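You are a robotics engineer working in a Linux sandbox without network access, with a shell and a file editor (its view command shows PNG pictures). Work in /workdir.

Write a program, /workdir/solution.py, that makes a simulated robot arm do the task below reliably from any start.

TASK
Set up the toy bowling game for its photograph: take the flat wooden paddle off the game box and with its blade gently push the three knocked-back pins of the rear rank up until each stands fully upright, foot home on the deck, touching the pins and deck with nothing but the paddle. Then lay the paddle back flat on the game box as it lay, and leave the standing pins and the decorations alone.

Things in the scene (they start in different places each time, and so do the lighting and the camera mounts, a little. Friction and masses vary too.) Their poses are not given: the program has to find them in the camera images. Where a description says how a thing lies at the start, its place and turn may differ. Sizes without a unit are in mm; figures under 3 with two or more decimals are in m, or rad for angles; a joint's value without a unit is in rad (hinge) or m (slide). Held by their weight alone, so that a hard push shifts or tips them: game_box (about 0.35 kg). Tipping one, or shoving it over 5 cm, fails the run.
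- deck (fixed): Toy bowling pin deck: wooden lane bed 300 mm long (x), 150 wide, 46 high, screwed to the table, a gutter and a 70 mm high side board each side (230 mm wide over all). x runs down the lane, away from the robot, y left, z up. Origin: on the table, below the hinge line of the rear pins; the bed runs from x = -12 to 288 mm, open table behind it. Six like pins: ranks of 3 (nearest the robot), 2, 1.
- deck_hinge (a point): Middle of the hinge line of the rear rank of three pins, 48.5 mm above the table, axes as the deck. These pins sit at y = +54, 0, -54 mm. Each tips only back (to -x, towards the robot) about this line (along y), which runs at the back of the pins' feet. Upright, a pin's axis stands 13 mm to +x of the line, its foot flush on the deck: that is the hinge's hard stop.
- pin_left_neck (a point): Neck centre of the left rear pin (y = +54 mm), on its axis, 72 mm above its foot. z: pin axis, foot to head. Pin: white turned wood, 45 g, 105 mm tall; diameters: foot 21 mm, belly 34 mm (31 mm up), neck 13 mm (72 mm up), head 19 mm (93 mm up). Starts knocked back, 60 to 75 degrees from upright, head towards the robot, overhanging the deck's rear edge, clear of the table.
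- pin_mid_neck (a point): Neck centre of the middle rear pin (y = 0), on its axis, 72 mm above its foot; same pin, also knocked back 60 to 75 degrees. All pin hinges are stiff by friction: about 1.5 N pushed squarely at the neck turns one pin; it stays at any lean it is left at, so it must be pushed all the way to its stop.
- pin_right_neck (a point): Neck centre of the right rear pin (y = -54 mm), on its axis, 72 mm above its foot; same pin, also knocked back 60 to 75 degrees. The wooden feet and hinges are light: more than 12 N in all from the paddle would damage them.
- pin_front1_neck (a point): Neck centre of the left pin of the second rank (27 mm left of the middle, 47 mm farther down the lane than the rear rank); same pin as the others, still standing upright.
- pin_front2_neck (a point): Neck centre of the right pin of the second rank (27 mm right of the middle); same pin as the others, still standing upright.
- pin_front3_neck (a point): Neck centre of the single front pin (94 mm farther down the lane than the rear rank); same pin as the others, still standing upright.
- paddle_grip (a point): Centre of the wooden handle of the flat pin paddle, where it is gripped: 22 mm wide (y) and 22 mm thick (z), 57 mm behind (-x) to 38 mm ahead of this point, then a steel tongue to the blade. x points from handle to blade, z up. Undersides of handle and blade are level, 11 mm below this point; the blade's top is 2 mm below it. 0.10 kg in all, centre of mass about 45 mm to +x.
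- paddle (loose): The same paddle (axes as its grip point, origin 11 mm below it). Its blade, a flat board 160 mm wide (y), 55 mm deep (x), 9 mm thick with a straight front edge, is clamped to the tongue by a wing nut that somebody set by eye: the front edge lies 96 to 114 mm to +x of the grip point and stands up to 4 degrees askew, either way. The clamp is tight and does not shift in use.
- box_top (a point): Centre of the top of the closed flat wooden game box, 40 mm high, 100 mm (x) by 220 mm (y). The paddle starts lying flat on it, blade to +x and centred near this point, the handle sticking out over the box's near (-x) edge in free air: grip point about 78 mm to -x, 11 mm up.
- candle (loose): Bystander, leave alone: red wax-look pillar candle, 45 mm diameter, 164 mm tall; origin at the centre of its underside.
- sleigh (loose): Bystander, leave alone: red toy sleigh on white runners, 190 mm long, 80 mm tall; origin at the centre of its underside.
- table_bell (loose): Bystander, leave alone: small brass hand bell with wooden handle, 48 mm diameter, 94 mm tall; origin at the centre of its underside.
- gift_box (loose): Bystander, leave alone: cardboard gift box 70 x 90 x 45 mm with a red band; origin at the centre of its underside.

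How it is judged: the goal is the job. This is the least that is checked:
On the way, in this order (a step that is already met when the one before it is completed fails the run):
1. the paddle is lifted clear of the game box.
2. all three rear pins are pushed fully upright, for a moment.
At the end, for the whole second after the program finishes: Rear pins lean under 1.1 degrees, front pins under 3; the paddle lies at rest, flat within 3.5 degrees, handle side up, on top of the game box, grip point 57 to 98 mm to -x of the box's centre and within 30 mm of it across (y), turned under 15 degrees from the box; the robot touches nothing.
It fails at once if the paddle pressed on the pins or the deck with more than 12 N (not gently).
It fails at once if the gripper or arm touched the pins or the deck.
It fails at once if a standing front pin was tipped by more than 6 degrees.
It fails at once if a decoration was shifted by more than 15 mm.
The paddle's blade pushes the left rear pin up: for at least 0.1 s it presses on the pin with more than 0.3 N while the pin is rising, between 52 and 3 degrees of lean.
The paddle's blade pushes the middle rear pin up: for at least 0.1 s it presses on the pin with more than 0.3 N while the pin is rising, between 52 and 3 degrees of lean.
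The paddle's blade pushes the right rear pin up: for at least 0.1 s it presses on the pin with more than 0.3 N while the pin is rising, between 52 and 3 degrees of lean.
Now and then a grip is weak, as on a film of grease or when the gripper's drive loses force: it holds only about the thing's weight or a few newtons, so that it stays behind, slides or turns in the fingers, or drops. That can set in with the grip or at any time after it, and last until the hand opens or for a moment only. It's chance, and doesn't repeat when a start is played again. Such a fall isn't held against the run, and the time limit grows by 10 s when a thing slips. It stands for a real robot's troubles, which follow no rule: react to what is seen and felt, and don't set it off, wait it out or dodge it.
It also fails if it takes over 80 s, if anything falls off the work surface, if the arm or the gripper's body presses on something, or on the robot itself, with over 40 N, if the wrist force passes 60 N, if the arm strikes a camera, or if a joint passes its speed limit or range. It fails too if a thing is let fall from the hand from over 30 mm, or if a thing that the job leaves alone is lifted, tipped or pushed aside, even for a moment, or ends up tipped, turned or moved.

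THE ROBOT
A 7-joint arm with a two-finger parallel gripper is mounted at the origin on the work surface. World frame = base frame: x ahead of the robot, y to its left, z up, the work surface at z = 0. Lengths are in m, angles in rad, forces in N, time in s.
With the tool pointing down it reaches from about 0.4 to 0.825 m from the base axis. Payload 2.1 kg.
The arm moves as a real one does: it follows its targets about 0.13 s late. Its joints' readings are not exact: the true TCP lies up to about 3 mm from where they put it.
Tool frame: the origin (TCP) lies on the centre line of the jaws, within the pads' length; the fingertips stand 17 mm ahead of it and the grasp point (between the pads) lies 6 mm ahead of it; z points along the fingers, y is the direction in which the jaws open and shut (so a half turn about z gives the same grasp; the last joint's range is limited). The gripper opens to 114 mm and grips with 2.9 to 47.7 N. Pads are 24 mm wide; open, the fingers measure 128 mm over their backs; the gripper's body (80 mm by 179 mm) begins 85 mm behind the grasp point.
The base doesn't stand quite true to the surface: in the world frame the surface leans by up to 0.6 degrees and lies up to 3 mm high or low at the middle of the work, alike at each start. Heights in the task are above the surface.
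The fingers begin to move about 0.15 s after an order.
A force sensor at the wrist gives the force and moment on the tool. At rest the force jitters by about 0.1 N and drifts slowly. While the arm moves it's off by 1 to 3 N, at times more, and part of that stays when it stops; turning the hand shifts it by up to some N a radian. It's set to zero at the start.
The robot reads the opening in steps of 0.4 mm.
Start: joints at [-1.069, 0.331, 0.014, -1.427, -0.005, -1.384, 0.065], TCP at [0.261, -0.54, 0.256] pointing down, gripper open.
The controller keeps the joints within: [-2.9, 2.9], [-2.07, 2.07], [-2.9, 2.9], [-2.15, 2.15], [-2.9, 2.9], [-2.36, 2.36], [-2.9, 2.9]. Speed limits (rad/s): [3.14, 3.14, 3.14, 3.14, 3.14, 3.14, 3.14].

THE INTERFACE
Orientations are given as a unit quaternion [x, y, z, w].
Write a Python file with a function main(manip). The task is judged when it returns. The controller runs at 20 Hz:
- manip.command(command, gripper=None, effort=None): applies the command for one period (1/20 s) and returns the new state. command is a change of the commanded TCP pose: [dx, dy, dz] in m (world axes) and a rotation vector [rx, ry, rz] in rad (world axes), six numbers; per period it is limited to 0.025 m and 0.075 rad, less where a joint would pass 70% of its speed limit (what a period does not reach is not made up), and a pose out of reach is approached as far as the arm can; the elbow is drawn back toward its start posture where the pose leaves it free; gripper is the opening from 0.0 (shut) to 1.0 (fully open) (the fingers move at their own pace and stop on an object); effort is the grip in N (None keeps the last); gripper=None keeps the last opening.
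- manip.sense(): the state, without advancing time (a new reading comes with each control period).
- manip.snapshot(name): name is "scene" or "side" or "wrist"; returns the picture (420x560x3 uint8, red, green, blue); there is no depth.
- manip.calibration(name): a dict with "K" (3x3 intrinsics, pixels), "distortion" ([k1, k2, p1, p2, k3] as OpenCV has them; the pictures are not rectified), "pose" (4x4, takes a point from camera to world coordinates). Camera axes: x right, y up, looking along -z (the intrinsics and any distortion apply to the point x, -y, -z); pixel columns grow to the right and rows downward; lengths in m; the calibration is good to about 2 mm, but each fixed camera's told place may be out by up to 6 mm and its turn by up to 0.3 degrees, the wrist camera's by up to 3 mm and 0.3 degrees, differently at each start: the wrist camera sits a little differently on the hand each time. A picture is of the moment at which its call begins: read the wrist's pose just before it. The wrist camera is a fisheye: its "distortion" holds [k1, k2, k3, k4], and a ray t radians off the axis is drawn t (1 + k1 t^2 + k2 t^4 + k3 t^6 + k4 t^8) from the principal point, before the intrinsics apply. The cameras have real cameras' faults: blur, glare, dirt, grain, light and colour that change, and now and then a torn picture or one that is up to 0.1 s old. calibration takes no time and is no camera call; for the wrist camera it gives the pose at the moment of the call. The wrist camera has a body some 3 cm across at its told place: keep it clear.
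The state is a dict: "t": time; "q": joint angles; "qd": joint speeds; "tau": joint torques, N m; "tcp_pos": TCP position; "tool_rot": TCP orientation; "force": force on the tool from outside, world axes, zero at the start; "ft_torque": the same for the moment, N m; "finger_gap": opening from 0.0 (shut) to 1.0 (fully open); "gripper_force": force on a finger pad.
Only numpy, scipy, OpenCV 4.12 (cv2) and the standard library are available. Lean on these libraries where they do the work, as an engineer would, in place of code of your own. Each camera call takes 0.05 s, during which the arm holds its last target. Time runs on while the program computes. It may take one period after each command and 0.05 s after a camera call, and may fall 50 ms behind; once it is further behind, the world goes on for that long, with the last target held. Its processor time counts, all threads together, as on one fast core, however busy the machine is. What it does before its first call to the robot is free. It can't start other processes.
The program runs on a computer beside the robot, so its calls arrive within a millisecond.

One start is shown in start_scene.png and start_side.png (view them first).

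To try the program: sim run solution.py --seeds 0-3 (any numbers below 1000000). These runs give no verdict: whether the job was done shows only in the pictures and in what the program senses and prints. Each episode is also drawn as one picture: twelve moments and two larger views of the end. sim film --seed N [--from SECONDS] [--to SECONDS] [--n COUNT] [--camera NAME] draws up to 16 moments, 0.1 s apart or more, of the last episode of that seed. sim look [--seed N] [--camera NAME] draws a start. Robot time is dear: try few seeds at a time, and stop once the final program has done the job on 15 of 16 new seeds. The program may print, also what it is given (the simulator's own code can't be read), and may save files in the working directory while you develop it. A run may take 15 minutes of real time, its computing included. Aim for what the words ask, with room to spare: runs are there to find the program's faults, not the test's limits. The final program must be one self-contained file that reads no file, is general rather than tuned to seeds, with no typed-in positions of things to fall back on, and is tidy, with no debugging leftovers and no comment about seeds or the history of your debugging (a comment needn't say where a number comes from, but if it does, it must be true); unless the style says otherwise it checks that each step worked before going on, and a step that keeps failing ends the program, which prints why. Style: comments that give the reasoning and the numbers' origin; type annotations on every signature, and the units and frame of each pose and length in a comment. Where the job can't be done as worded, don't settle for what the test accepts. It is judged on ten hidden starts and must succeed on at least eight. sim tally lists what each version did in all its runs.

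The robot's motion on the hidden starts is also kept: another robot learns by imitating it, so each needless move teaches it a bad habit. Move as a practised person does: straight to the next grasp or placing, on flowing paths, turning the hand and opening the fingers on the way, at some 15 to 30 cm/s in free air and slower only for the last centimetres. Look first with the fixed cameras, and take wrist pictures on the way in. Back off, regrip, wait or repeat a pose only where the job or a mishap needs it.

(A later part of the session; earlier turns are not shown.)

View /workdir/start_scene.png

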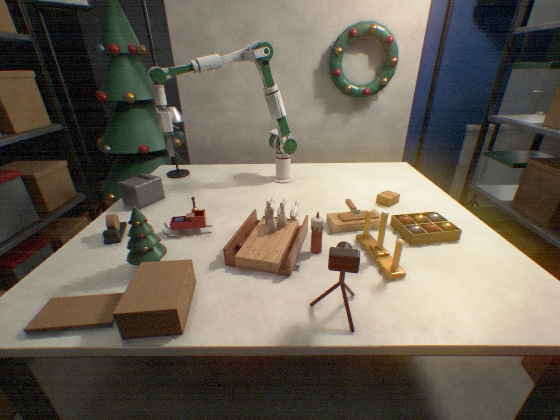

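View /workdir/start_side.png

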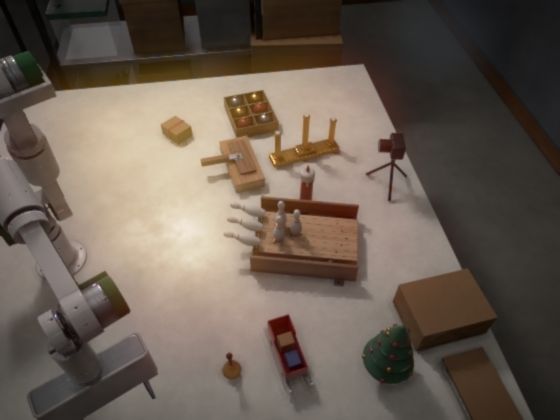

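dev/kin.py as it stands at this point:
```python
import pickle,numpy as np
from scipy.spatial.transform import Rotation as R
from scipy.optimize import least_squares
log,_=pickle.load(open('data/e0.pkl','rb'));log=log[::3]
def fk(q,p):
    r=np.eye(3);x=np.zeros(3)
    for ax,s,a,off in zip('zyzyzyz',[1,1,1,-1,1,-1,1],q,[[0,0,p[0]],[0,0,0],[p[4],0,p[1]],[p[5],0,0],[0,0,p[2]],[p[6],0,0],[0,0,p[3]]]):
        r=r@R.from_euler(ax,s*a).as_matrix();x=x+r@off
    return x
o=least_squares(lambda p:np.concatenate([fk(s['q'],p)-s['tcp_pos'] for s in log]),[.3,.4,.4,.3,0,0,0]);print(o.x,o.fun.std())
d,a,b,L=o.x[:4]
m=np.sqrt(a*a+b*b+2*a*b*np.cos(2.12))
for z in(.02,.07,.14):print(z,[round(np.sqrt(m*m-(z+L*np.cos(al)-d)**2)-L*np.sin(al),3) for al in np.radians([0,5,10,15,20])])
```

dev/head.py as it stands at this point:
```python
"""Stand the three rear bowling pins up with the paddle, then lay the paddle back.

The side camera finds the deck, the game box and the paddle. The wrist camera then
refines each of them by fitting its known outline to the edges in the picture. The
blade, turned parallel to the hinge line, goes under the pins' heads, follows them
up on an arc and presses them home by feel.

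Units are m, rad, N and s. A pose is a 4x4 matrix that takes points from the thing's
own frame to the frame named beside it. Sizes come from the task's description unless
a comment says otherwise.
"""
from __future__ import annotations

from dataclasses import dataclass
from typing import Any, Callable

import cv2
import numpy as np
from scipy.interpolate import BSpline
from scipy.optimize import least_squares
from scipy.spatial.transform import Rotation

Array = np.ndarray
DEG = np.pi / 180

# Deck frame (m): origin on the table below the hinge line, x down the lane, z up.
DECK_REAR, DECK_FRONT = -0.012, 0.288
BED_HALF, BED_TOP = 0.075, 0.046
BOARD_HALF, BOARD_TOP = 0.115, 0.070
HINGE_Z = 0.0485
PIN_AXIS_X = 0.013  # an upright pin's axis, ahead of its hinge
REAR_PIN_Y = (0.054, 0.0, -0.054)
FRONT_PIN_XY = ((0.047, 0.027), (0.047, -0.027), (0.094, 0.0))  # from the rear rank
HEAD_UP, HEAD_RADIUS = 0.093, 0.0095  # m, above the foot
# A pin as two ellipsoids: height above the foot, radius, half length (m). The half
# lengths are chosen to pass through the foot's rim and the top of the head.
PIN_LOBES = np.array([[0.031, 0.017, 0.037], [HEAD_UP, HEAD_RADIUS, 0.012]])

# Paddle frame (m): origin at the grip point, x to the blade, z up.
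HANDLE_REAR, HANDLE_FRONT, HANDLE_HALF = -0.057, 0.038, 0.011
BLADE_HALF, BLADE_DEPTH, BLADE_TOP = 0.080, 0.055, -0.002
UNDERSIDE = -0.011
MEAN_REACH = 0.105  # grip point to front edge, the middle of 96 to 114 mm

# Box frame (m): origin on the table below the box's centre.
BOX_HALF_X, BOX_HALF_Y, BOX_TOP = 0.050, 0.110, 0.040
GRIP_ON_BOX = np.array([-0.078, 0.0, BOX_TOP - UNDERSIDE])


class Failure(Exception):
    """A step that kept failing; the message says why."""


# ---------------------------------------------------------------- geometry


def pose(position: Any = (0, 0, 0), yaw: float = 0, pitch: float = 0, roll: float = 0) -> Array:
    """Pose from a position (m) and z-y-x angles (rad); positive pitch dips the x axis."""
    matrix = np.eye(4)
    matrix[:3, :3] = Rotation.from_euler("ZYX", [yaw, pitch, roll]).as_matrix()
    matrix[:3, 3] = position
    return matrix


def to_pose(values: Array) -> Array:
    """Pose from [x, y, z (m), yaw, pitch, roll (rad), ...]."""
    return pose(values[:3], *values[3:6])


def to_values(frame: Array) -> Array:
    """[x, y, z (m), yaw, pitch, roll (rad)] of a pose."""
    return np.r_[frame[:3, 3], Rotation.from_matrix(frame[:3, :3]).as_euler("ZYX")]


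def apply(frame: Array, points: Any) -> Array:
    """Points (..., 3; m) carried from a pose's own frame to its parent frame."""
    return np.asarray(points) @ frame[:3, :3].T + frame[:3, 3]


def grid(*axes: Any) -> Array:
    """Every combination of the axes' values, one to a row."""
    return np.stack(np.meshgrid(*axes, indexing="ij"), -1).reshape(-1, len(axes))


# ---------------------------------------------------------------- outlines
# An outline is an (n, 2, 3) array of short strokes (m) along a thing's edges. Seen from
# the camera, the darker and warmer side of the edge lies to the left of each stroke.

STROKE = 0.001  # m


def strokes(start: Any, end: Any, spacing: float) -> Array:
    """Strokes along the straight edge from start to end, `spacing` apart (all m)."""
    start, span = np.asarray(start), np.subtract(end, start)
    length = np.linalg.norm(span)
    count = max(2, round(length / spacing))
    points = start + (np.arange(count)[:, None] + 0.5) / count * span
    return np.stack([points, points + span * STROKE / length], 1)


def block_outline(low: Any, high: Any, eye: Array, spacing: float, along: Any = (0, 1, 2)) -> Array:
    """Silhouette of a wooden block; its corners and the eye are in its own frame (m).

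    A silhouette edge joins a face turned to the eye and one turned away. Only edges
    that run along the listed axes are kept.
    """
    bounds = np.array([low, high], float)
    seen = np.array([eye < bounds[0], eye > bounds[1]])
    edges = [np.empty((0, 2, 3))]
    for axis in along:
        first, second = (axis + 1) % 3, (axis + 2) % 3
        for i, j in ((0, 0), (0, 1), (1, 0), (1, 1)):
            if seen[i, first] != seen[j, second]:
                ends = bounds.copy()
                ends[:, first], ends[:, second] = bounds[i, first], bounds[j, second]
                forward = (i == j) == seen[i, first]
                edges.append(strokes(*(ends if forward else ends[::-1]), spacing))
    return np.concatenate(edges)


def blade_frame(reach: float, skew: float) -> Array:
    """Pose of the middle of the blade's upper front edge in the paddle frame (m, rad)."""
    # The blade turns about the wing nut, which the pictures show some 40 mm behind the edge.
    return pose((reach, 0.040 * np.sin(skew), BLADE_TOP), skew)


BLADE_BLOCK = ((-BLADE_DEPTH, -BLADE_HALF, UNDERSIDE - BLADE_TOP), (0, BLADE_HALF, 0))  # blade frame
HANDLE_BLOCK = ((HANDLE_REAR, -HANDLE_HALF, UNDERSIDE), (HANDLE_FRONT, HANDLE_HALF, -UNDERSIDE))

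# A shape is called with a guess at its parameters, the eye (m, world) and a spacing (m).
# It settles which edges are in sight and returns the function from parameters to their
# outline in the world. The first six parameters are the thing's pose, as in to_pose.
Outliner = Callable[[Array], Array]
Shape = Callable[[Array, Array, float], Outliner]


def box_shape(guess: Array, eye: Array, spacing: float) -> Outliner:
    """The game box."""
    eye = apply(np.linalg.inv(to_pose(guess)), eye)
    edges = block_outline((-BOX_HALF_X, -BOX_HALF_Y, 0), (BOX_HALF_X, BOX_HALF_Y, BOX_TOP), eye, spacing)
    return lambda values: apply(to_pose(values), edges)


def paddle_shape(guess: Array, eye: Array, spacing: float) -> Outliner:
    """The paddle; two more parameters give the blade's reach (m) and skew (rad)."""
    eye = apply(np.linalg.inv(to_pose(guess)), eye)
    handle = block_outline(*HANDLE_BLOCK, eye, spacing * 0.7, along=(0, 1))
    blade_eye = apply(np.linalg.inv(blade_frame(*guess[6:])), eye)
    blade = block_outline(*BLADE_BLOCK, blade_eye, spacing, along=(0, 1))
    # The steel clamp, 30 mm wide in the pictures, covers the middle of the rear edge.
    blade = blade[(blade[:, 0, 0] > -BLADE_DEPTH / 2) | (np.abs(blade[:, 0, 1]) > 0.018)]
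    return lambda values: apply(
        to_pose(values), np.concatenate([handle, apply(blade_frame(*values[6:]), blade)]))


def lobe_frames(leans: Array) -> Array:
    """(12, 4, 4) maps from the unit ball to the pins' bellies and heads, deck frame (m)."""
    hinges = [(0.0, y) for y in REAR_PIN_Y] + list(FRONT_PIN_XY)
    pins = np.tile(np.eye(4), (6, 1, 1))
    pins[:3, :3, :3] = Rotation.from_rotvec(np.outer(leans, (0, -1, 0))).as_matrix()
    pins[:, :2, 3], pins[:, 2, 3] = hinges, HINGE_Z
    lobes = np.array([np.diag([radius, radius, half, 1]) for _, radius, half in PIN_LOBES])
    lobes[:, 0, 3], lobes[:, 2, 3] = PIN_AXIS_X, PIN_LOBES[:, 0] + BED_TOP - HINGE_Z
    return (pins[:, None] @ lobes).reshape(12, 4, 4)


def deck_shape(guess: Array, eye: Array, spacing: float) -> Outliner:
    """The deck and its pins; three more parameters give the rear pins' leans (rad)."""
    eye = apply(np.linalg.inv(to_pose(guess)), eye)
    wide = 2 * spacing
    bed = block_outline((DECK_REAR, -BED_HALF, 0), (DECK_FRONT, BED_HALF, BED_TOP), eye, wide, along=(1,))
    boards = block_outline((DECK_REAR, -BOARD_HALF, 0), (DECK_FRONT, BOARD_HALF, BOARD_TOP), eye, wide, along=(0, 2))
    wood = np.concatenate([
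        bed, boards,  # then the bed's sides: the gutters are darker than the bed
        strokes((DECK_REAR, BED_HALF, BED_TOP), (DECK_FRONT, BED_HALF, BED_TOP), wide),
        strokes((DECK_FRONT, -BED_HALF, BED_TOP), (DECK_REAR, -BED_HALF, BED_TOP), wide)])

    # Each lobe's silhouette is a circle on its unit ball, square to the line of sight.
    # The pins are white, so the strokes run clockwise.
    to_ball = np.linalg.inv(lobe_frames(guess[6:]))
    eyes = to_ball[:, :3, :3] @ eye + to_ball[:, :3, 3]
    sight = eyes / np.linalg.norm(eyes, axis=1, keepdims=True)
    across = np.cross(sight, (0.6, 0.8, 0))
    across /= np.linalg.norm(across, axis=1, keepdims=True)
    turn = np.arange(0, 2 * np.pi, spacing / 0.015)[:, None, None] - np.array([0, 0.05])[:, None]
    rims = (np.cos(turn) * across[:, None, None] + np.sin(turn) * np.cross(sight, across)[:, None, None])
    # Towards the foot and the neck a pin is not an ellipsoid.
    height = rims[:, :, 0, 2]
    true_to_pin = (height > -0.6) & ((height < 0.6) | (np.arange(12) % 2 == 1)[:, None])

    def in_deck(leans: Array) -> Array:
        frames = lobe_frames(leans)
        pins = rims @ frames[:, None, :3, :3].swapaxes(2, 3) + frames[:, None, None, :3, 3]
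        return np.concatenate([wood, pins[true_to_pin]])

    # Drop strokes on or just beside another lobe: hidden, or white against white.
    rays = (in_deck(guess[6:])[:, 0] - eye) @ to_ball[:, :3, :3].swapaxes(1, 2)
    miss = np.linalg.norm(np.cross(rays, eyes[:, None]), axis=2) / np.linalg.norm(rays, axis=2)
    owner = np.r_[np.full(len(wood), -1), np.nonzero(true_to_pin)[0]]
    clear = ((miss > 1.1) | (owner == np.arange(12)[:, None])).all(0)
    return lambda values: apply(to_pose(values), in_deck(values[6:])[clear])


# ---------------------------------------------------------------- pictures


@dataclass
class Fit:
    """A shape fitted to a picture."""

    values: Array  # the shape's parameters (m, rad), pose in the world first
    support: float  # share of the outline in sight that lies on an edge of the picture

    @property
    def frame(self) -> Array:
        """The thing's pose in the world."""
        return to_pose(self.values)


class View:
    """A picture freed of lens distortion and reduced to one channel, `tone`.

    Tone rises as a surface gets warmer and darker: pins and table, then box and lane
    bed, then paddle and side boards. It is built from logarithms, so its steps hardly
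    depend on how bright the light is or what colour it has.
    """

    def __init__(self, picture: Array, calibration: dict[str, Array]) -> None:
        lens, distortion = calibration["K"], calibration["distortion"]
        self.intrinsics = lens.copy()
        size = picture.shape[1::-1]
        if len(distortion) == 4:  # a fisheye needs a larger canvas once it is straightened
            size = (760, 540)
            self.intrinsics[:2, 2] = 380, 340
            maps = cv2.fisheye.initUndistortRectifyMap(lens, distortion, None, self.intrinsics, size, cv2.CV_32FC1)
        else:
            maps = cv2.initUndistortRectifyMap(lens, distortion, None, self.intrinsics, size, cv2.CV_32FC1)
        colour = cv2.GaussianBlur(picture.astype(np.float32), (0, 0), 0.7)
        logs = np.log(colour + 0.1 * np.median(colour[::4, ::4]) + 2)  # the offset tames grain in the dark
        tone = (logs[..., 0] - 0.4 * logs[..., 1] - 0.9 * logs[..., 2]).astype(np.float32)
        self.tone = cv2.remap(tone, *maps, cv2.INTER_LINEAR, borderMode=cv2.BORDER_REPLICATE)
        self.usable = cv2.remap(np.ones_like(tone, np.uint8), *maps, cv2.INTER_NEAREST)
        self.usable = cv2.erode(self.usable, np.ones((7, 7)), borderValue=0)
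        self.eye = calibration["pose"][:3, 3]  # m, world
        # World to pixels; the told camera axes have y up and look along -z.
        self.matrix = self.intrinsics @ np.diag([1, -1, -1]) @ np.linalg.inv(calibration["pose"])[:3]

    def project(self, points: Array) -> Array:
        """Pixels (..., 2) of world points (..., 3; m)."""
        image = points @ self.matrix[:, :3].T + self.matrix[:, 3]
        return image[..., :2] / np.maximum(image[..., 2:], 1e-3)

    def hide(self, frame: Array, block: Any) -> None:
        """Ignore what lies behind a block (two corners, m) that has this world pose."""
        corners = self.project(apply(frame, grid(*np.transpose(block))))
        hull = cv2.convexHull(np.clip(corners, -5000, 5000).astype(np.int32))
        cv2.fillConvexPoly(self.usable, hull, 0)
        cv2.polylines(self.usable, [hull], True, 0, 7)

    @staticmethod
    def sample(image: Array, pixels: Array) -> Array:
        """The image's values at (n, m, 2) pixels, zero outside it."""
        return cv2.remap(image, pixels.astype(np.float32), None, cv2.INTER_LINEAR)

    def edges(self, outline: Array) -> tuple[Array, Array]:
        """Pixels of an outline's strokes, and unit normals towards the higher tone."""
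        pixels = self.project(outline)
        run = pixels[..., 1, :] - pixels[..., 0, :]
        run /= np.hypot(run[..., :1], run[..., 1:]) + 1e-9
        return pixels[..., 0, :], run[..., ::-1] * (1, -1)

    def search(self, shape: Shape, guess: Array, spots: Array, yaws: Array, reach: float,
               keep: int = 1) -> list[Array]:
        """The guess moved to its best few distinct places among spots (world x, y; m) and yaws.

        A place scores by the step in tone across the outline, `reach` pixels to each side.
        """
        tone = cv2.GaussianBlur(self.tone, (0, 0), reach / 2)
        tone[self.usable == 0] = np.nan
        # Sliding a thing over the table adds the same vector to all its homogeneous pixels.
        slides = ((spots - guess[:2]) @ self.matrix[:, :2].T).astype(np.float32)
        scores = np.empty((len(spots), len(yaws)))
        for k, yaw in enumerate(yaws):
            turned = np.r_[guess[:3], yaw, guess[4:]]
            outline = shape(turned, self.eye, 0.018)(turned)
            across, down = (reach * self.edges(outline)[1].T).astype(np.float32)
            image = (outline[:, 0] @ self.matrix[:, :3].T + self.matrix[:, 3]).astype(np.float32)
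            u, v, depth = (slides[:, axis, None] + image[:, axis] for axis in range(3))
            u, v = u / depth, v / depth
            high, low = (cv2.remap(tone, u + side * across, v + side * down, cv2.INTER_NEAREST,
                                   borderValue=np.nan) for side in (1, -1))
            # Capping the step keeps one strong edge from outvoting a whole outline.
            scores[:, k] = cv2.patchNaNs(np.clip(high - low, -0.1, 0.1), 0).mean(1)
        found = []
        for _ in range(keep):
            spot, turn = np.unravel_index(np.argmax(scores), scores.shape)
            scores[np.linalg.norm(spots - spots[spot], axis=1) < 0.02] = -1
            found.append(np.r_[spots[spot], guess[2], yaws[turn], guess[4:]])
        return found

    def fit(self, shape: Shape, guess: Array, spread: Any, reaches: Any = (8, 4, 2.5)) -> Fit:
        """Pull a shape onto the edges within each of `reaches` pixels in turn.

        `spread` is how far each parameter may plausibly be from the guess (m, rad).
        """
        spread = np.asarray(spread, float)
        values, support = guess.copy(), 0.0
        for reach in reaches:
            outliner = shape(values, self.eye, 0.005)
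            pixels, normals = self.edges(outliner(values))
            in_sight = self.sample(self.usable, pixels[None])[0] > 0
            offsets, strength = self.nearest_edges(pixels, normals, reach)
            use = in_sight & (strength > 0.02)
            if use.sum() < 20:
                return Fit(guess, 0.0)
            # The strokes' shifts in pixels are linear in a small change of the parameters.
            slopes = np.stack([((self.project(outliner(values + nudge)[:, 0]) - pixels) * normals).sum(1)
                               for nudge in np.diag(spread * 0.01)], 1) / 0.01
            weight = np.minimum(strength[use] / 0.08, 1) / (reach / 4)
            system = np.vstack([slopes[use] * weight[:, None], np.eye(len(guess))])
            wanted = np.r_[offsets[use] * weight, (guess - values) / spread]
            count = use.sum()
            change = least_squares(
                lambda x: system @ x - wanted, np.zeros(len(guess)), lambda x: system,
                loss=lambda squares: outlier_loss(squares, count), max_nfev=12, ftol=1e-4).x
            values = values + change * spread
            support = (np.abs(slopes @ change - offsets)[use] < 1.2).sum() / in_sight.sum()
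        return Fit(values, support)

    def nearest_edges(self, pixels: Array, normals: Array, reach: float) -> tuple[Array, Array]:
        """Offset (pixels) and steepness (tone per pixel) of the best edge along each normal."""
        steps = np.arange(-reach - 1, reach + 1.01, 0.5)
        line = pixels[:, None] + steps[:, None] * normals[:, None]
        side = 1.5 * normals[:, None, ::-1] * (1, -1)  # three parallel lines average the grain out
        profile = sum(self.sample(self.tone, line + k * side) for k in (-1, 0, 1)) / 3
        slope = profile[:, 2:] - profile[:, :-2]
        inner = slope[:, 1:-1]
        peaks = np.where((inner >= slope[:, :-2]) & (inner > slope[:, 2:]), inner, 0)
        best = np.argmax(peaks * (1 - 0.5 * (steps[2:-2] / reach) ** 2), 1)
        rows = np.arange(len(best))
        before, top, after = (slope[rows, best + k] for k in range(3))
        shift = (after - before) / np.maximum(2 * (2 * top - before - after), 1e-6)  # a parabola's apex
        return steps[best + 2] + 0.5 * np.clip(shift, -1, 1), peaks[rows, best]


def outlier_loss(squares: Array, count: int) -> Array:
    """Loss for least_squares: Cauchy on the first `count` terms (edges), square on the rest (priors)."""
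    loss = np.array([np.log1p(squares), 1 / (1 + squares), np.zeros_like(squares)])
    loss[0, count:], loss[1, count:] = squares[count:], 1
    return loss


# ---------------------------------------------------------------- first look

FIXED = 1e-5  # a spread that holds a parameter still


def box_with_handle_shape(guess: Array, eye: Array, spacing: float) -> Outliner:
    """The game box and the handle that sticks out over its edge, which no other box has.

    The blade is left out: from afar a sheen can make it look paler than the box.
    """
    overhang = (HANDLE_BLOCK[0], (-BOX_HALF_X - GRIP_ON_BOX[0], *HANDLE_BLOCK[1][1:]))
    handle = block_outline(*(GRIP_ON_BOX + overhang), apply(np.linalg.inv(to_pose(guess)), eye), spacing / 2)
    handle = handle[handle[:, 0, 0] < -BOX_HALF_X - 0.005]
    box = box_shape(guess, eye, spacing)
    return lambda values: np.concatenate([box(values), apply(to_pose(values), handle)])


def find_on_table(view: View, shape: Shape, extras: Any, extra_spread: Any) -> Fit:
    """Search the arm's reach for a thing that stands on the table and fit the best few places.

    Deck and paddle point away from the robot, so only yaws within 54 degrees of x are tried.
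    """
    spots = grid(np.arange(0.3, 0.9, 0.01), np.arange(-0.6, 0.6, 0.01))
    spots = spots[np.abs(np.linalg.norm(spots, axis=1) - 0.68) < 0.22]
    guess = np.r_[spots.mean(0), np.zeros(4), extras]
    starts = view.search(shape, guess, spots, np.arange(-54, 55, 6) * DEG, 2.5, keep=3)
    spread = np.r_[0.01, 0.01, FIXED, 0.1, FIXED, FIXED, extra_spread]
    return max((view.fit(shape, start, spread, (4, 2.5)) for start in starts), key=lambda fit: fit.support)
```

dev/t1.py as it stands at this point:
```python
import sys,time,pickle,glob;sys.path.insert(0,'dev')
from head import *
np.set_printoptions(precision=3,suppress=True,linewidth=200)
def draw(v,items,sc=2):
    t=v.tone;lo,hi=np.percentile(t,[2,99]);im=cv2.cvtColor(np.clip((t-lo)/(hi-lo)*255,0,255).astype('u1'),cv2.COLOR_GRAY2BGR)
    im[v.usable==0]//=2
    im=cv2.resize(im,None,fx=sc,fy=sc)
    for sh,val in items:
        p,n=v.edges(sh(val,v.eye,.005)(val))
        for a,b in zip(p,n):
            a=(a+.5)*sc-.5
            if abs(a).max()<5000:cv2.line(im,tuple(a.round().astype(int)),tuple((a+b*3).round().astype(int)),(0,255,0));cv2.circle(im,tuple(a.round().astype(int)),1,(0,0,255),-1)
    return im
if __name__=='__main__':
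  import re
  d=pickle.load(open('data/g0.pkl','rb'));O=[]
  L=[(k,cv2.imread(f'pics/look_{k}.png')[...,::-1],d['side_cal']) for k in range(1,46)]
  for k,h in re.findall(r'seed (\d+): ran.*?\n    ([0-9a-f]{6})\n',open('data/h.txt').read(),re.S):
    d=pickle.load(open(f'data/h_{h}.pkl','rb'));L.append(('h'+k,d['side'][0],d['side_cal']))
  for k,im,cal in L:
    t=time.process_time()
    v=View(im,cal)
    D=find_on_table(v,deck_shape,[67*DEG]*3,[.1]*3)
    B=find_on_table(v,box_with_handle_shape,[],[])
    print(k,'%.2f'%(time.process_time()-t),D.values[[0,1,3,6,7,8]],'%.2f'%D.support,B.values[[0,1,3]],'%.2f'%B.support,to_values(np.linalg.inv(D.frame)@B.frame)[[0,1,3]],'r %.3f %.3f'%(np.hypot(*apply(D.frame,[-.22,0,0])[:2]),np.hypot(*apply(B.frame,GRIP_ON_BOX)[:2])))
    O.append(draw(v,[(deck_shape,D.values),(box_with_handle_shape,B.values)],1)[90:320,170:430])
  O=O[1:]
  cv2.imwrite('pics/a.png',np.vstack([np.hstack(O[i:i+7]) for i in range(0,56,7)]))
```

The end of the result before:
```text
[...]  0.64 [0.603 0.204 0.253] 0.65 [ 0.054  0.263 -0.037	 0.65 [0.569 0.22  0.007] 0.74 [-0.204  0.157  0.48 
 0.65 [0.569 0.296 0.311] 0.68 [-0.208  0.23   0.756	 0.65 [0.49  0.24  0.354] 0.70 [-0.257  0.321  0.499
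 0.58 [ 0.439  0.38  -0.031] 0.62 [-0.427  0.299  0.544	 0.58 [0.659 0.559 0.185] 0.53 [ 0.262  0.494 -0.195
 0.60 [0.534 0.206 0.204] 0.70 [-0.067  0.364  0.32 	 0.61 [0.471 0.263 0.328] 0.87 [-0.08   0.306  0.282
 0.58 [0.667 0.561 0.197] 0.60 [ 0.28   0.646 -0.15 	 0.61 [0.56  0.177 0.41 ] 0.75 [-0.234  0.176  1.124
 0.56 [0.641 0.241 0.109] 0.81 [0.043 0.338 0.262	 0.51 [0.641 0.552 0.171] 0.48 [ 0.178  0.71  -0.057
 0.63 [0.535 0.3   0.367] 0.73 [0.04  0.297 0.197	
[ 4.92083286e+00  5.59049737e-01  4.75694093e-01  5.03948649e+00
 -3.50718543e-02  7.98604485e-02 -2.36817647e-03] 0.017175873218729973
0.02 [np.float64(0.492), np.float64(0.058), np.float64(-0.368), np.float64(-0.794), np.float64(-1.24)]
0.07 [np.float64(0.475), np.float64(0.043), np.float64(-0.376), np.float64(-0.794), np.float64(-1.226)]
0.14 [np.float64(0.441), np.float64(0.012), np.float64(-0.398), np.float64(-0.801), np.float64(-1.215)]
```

```bash
cd /workdir; cat > dev/t2.py <<'E'
from t1 import *
d=pickle.load(open('data/g0.pkl','rb'));O=[]
for k in [1,12,19,23,24,26,31,35,37,44,11,6]:
    im=cv2.imread(f'pics/look_{k}.png');v=View(im[...,::-1],d['side_cal'])
    c=im[80:230,170:320].astype('f4');c=np.clip(c*170/np.median(c),0,255).astype('u1')
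    t=v.tone[80:230,170:320];t=np.clip((t-np.median(t)+.1)*350,0,255).astype('u1')
    O.append(cv2.resize(np.hstack([c,cv2.cvtColor(t,8)]),None,fx=2,fy=2,interpolation=cv2.INTER_CUBIC))
cv2.imwrite('pics/a.png',np.vstack([np.hstack(O[i:i+3]) for i in range(0,12,3)]))
E
python3 dev/t2.py
cat > dev/kin.py <<'E'
import pickle,numpy as np,itertools
from scipy.spatial.transform import Rotation as R
log,_=pickle.load(open('data/e0.pkl','rb'));log=log[::3]
Q=np.array([s['q'] for s in log]);P=np.array([s['tcp_pos'] for s in log]);RR=R.from_quat([s['tool_rot'] for s in log])
for sg in itertools.product([1,-1],repeat=4):
    S=[1,1,sg[0],sg[1],sg[2],sg[3]];r=R.identity(len(Q));F=[]
    for ax,s,q in zip('zyzyzy',S,Q.T):r=r*R.from_euler(ax,s*q[:,None]);F.append(r)
    e=np.abs(r.apply([0,0,1])-RR.apply([0,0,1])).max()
    if e<.05:
        A=np.stack([np.tile([0,0,1.],(len(Q),1)),F[1].apply([0,0,1]),F[3].apply([0,0,1]),F[5].apply([0,0,1])],-1).reshape(-1,4)
        x=np.linalg.lstsq(A,P.ravel())[0];print(S,e,x,(A@x-P.ravel()).std())
        d,a,b,L=x
        m=np.sqrt(a*a+b*b+2*a*b*np.cos(2.12))
        for z in(.02,.07,.14):print(z,[round(float(np.sqrt(m*m-(z+L*np.cos(al)-d)**2)-L*np.sin(al)),3) for al in np.radians([0,5,10,15,20])])
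E
python3 dev/kin.py
```

View /workdir/pics/a.png

```text
[1, 1, 1, -1, 1, -1] 5.525094270986131e-16 [4.08257242 0.49003767 0.42953876 4.21631254] 0.017765266247681814
0.02 [0.426, 0.064, -0.288, -0.639, -1.001]
0.07 [0.404, 0.044, -0.302, -0.643, -0.992]
0.14 [0.36, 0.005, -0.331, -0.658, -0.99]
[1, 1, -1, -1, -1, -1] 0.006581427028986085 [-2.24431207  1.15549729  0.19592503 -1.37736721] 0.06388997773946473
0.02 [0.592, 0.704, 0.799, 0.871, 0.914]
0.07 [0.509, 0.62, 0.708, 0.768, 0.782]
0.14 [0.351, 0.456, 0.523, 0.519, nan]
/workdir/dev/kin.py:14: RuntimeWarning: invalid value encountered in sqrt
  for z in(.02,.07,.14):print(z,[round(float(np.sqrt(m*m-(z+L*np.cos(al)-d)**2)-L*np.sin(al)),3) for al in np.radians([0,5,10,15,20])])
```

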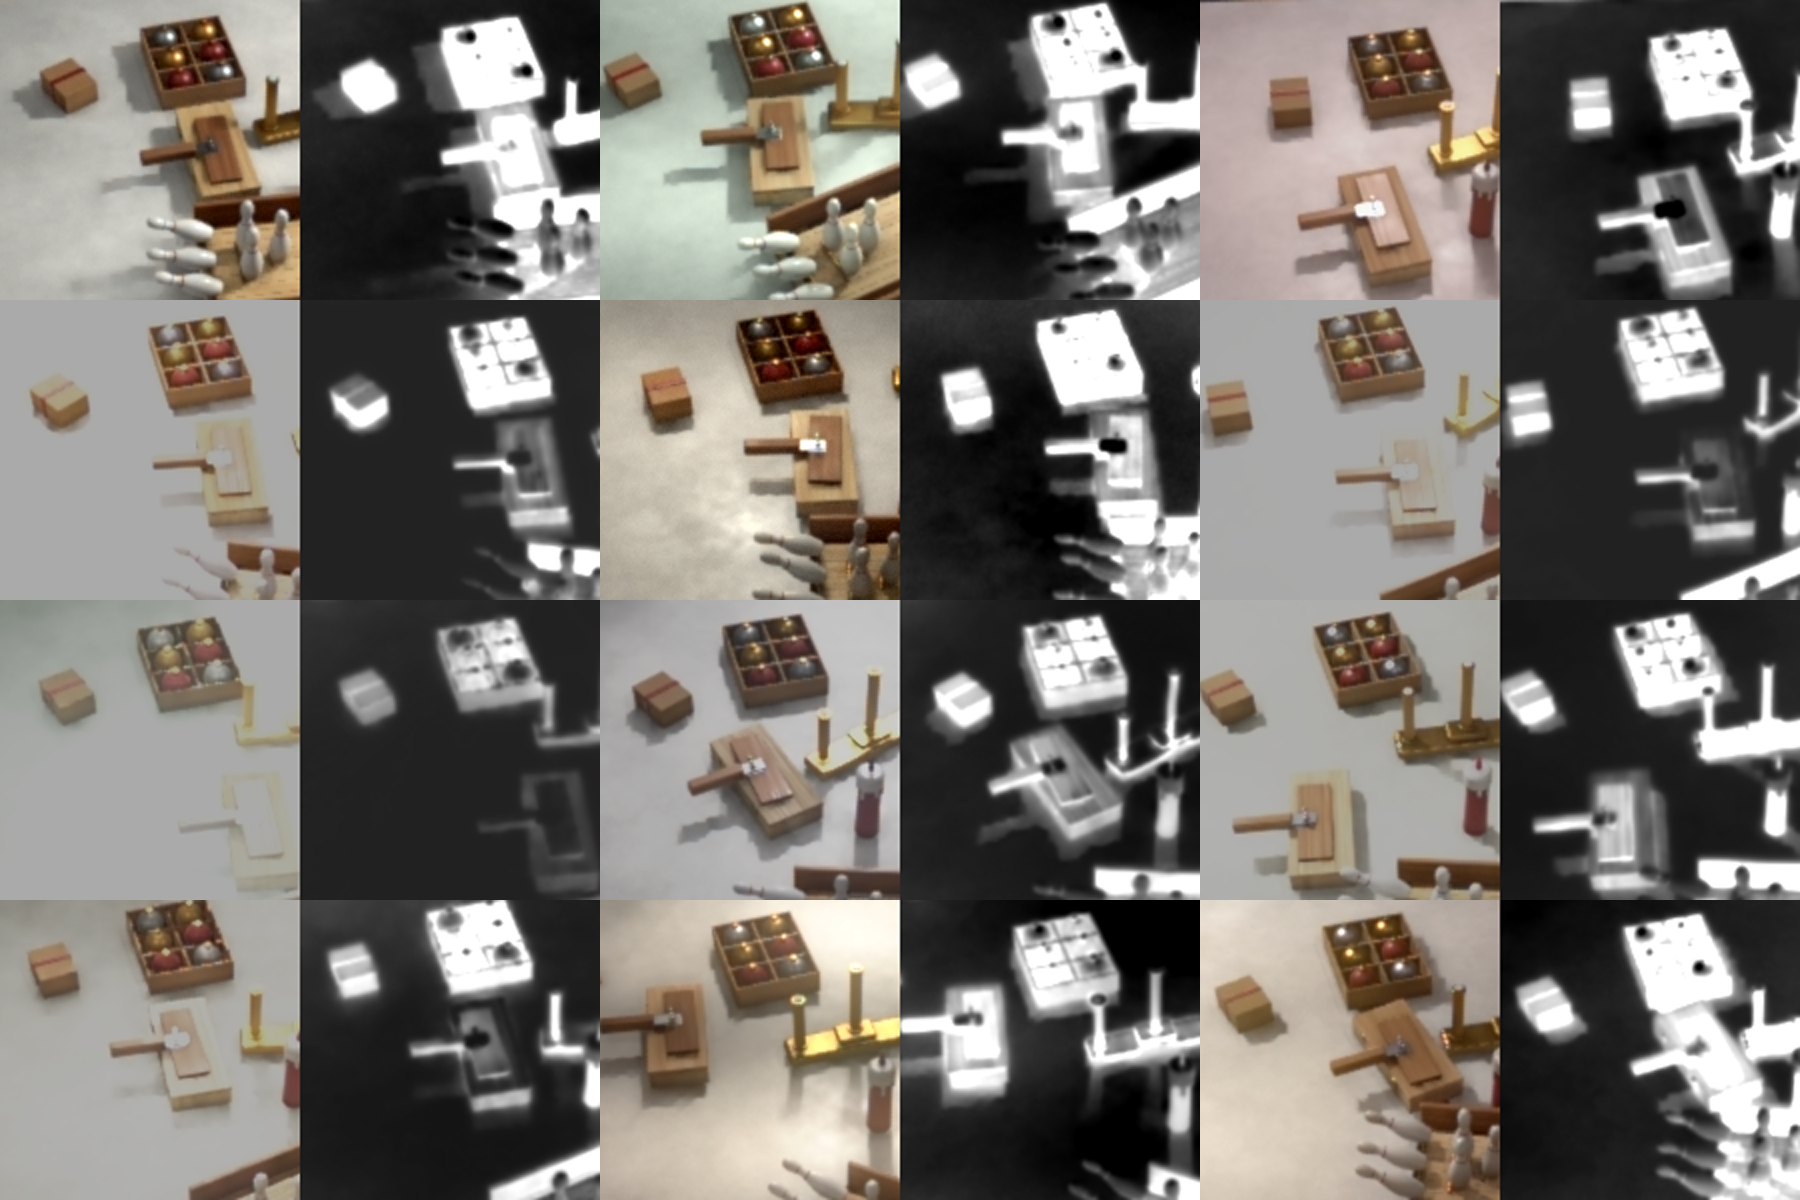

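```bash
cd /workdir; cat > dev/kin.py <<'E'
import pickle,numpy as np,itertools
from scipy.spatial.transform import Rotation as R
np.set_printoptions(precision=4,suppress=True)
log,_=pickle.load(open('data/e0.pkl','rb'))
Q=np.array([s['q'] for s in log]);P=np.array([s['tcp_pos'] for s in log]);RR=R.from_quat([s['tool_rot'] for s in log])
S=[1,1,1,-1,1,-1];r=R.identity(len(Q));F=[r]
for ax,s,q in zip('zyzyzy',S,Q.T):r=r*R.from_euler(ax,s*q[:,None]);F.append(r)
F.append(RR)
A=np.concatenate([f.as_matrix() for f in F],2).reshape(-1,24)
x=np.linalg.lstsq(A,P.ravel(),rcond=1e-9)[0];print(x.reshape(-1,3),(A@x-P.ravel()).std())
E
python3 dev/kin.py
python3 - <<'E'
s=open('/workdir/dev/head.py').read()
s=s.replace('''        tone = (logs[..., 0] - 0.4 * logs[..., 1] - 0.9 * logs[..., 2]).astype(np.float32)
''','''        tone = (logs[..., 0] - 0.4 * logs[..., 1] - 0.9 * logs[..., 2]).astype(np.float32)
        if from_afar:
            warmth = logs[..., 0] - logs[..., 2]
            warmth = np.maximum(warmth - np.median(warmth[120:, 100:400][::3, ::3]) + 0.03, 0)
            tone = (0.4 * warmth / (warmth + 0.2)).astype(np.float32)
''').replace("calibration: dict[str, Array]) -> None:\n        lens","calibration: dict[str, Array], from_afar: bool = False) -> None:\n        lens")
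open('/workdir/dev/head.py','w').write(s)
E
sed -i 's/v=View(im,cal)/v=View(im,cal,True)/' dev/t1.py
OMP_NUM_THREADS=1 OPENBLAS_NUM_THREADS=1 python3 dev/t1.py
```

View /workdir/pics/a.png

```text
[[ 0.      0.      0.1068]
 [ 0.      0.0332  0.1068]
 [-0.      0.0332  0.2375]
 [ 0.     -0.0337  0.2375]
 [ 0.     -0.0337  0.2258]
 [-0.     -0.018   0.2258]
 [ 0.     -0.018   0.1616]
 [ 0.      0.      0.1616]] 1.4596780371620947e-16
1 0.46 [ 0.615  0.014 -0.023  1.169  1.234  1.14 ] 0.57 [0.666 0.272 0.089] 0.57 [0.046 0.259 0.111] r 0.395 0.646
2 0.45 [ 0.663 -0.148 -0.219  1.192  1.195  1.139] 0.33 [ 0.638  0.204 -0.133] 0.72 [-0.101  0.339  0.086] r 0.459 0.600
3 0.49 [ 0.609 -0.117 -0.108  1.092  1.082  1.181] 0.66 [ 0.65   0.218 -0.057] 0.76 [0.004 0.338 0.051] r 0.401 0.614
4 0.39 [ 0.666 -0.009 -0.438  1.444  1.212  1.21 ] 0.58 [0.552 0.226 0.015] 0.73 [-0.203  0.164  0.453] r 0.474 0.524
5 0.43 [ 0.677 -0.03  -0.105  1.002  1.228  1.081] 0.57 [ 0.573  0.176 -0.113] 0.62 [-0.125  0.193 -0.009] r 0.458 0.529
6 0.40 [ 0.633  0.006 -0.275  1.042  1.059  0.878] 0.60 [0.647 0.279 0.334] 0.69 [-0.06   0.266  0.608] r 0.426 0.627
7 0.38 [ 0.672 -0.008 -0.438  1.119  1.16   1.108] 0.55 [0.583 0.289 0.346] 0.64 [-0.206  0.231  0.784] r 0.480 0.573
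8 0.40 [ 0.587 -0.15  -0.197  1.149  1.159  1.192] 0.50 [0.571 0.191 0.079] 0.73 [-0.083  0.331  0.276] r 0.387 0.526
9 0.44 [ 0.617 -0.059 -0.174  1.11   1.156  1.204] 0.42 [0.478 0.373 0.386] 0.71 [-0.212  0.402  0.56 ] r 0.401 0.532
10 0.37 [ 0.68  -0.111 -0.177  1.171  1.205  1.222] 0.51 [0.47  0.279 0.331] 0.81 [-0.276  0.346  0.508] r 0.469 0.470
11 0.41 [ 0.619 -0.104 -0.576  1.029  1.156  1.162] 0.49 [ 0.43   0.373 -0.045] 0.64 [-0.419  0.297  0.531] r 0.435 0.516
12 0.48 [ 0.609 -0.     0.348  1.082  1.157  1.223] 0.62 [ 0.607  0.313 -0.051] 0.58 [ 0.105  0.296 -0.399] r 0.409 0.617
13 0.37 [ 0.636 -0.066 -0.011  1.103  1.083  1.168] 0.56 [ 0.468  0.345 -0.183] 0.58 [-0.172  0.409 -0.172] r 0.421 0.531
14 0.37 [ 0.674 -0.118 -0.145  1.193  1.152  1.153] 0.43 [0.534 0.28  0.258] 0.72 [-0.196  0.374  0.403] r 0.464 0.527
15 0.35 [ 0.557 -0.034 -0.211  1.202  1.155  1.118] 0.53 [0.477 0.25  0.033] 0.62 [-0.138  0.26   0.243] r 0.342 0.469
16 0.40 [ 0.599 -0.007  0.258  1.106  1.215  1.327] 0.46 [0.477 0.372 0.374] 0.59 [-0.021  0.398  0.116] r 0.392 0.531
17 0.37 [ 0.672 -0.135 -0.09   1.219  1.213  1.194] 0.57 [0.555 0.267 0.215] 0.75 [-0.153  0.39   0.306] r 0.467 0.540
18 0.42 [ 0.542 -0.174 -0.122  1.13   1.202  1.146] 0.63 [0.515 0.196 0.235] 0.76 [-0.072  0.365  0.357] r 0.356 0.474
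19 0.37 [ 0.577 -0.202 -0.159  1.21   1.106  1.064] 0.42 [0.588 0.139 0.119] 0.66 [-0.043  0.338  0.278] r 0.396 0.526
20 0.33 [ 0.623 -0.106 -0.217  1.163  0.997  1.134] 0.59 [0.487 0.209 0.414] 0.69 [-0.201  0.279  0.631] r 0.412 0.452
21 0.31 [ 0.557 -0.091  0.244  1.047  1.08   1.209] 0.54 [ 0.644  0.259 -0.04 ] 0.74 [ 0.169  0.319 -0.284] r 0.373 0.623
22 0.30 [ 0.619 -0.141  0.144  1.086  1.091  1.017] 0.59 [0.516 0.324 0.309] 0.74 [-0.035  0.476  0.165] r 0.437 0.534
23 0.30 [ 0.622 -0.066 -0.327  1.153  1.161  1.15 ] 0.59 [ 0.682  0.239 -0.041] 0.73 [-0.042  0.308  0.286] r 0.414 0.651
24 0.30 [ 0.624 -0.019 -0.16   1.109  0.995  1.109] 0.65 [ 0.677  0.271 -0.113] 0.60 [0.006 0.294 0.047] r 0.407 0.661
25 0.29 [ 0.543 -0.054  0.047  1.091  1.124  1.106] 0.60 [0.452 0.243 0.35 ] 0.72 [-0.077  0.301  0.303] r 0.330 0.437
26 0.30 [ 0.608 -0.152  0.32   1.168  1.121  1.139] 0.56 [ 0.653  0.213 -0.02 ] 0.50 [ 0.158  0.332 -0.341] r 0.456 0.614
27 0.30 [ 0.671 -0.076  0.245  1.184  1.245  1.085] 0.53 [ 0.526  0.175 -0.109] 0.60 [-0.08   0.279 -0.354] r 0.476 0.485
28 0.30 [ 0.613 -0.116 -0.727  1.118  1.17   1.172] 0.56 [0.554 0.185 0.394] 0.80 [-0.244  0.186  1.121] r 0.449 0.506
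29 0.30 [0.591 0.41  0.277 1.275 1.169 1.169] 0.26 [0.659 0.249 0.102] 0.67 [ 0.021 -0.173 -0.175] r 0.516 0.629
30 0.31 [ 0.585 -0.089 -0.183  1.252  1.164  1.146] 0.45 [ 0.563  0.172 -0.097] 0.75 [-0.069  0.252  0.085] r 0.372 0.518
31 0.31 [ 0.633 -0.206  0.18   1.17   1.135  1.144] 0.44 [ 0.705  0.099 -0.044] 0.46 [ 0.125  0.288 -0.223] r 0.484 0.635
32 0.31 [ 0.61  -0.137 -0.556  1.155  1.146  1.172] 0.57 [0.648 0.228 0.219] 0.84 [-0.161  0.33   0.774] r 0.423 0.609
33 0.32 [ 0.596 -0.106 -0.542  1.169  1.169  1.169] 0.33 [0.647 0.306 0.137] 0.58 [-0.169  0.379  0.679] r 0.408 0.641
34 0.31 [ 0.528 -0.012  0.145  1.211  1.17   1.174] 0.54 [0.517 0.295 0.355] 0.67 [0.034 0.305 0.21 ] r 0.313 0.519
35 0.31 [ 0.579 -0.11  -0.214  1.194  1.156  1.151] 0.43 [0.569 0.24  0.333] 0.59 [-0.084  0.34   0.547] r 0.370 0.539
36 0.31 [ 0.593 -0.176 -0.579  1.139  1.14   1.165] 0.41 [0.578 0.221 0.349] 0.63 [-0.23   0.324  0.928] r 0.413 0.541
37 0.33 [ 0.584 -0.097 -0.212  1.09   1.114  1.194] 0.65 [ 0.488  0.133 -0.039] 0.56 [-0.142  0.204  0.173] r 0.372 0.432
38 0.35 [ 0.557 -0.157 -0.317  1.104  1.118  1.075] 0.64 [0.513 0.197 0.171] 0.72 [-0.152  0.323  0.487] r 0.359 0.473
39 0.34 [ 0.613 -0.081 -0.035  1.137  1.14   1.113] 0.61 [ 0.491  0.166 -0.044] 0.65 [-0.131  0.242 -0.009] r 0.400 0.446
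40 0.31 [ 0.577 -0.086 -0.336  1.179  1.148  1.145] 0.70 [ 0.55   0.236 -0.035] 0.61 [-0.132  0.296  0.302] r 0.370 0.529
41 0.32 [ 0.677 -0.088  0.415  1.074  1.074  1.179] 0.66 [0.645 0.201 0.205] 0.77 [ 0.088  0.277 -0.21 ] r 0.507 0.598
42 0.32 [ 0.602 -0.12  -0.445  1.141  1.085  1.129] 0.61 [0.522 0.26  0.334] 0.70 [-0.236  0.308  0.78 ] r 0.404 0.505
43 0.31 [ 0.591 -0.175 -0.068  1.131  1.143  1.156] 0.47 [0.504 0.276 0.02 ] 0.65 [-0.118  0.444  0.088] r 0.405 0.507
44 0.30 [ 0.622 -0.144  0.321  1.171  1.261  1.257] 0.60 [0.668 0.594 0.094] 0.50 [ 0.275  0.686 -0.226] r 0.465 0.832
45 0.28 [ 0.628 -0.063  0.289  1.182  1.178  1.253] 0.60 [0.601 0.211 0.265] 0.72 [ 0.052  0.271 -0.024] r 0.436 0.559
h4 0.29 [ 0.679 -0.015 -0.471  1.383  1.236  1.115] 0.62 [ 0.572  0.221 -0.003] 0.76 [-0.203  0.162  0.468] r 0.491 0.542
h7 0.29 [ 0.659 -0.003 -0.446  1.111  1.162  1.109] 0.55 [0.57  0.298 0.343] 0.63 [-0.21   0.234  0.79 ] r 0.469 0.567
h10 0.32 [ 0.699 -0.113 -0.147  1.2    1.229  1.241] 0.51 [0.486 0.253 0.365] 0.75 [-0.264  0.332  0.512] r 0.488 0.471
h11 0.31 [ 0.634 -0.103 -0.583  1.039  1.156  1.161] 0.52 [ 0.443  0.386 -0.031] 0.70 [-0.429  0.304  0.551] r 0.451 0.533
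h12 0.30 [0.598 0.003 0.369 1.09  1.139 1.188] 0.63 [ 0.588  0.312 -0.007] 0.57 [ 0.102  0.292 -0.375] r 0.401 0.598
h18 0.33 [ 0.557 -0.164 -0.12   1.126  1.194  1.145] 0.61 [0.536 0.206 0.23 ] 0.73 [-0.066  0.365  0.351] r 0.366 0.497
h25 0.30 [ 0.565 -0.04   0.043  1.107  1.127  1.116] 0.64 [0.473 0.26  0.332] 0.60 [-0.079  0.304  0.289] r 0.349 0.463
h26 0.30 [ 0.626 -0.142  0.347  1.2    1.174  1.119] 0.52 [0.664 0.22  0.008] 0.50 [ 0.159  0.327 -0.339] r 0.472 0.626
h28 0.30 [ 0.621 -0.11  -0.707  1.156  1.18   1.176] 0.55 [0.561 0.181 0.403] 0.81 [-0.235  0.183  1.11 ] r 0.455 0.512
h29 0.29 [0.572 0.412 0.269 1.267 1.169 1.156] 0.25 [0.642 0.251 0.111] 0.67 [ 0.025 -0.173 -0.158] r 0.504 0.614
h31 0.29 [ 0.627 -0.18   0.226  1.173  1.139  1.152] 0.42 [ 0.686  0.129 -0.002] 0.46 [ 0.128  0.288 -0.228] r 0.472 0.622
h34 0.32 [ 0.548 -0.001  0.174  1.211  1.176  1.204] 0.57 [0.534 0.307 0.369] 0.77 [0.039 0.306 0.195] r 0.333 0.539
```

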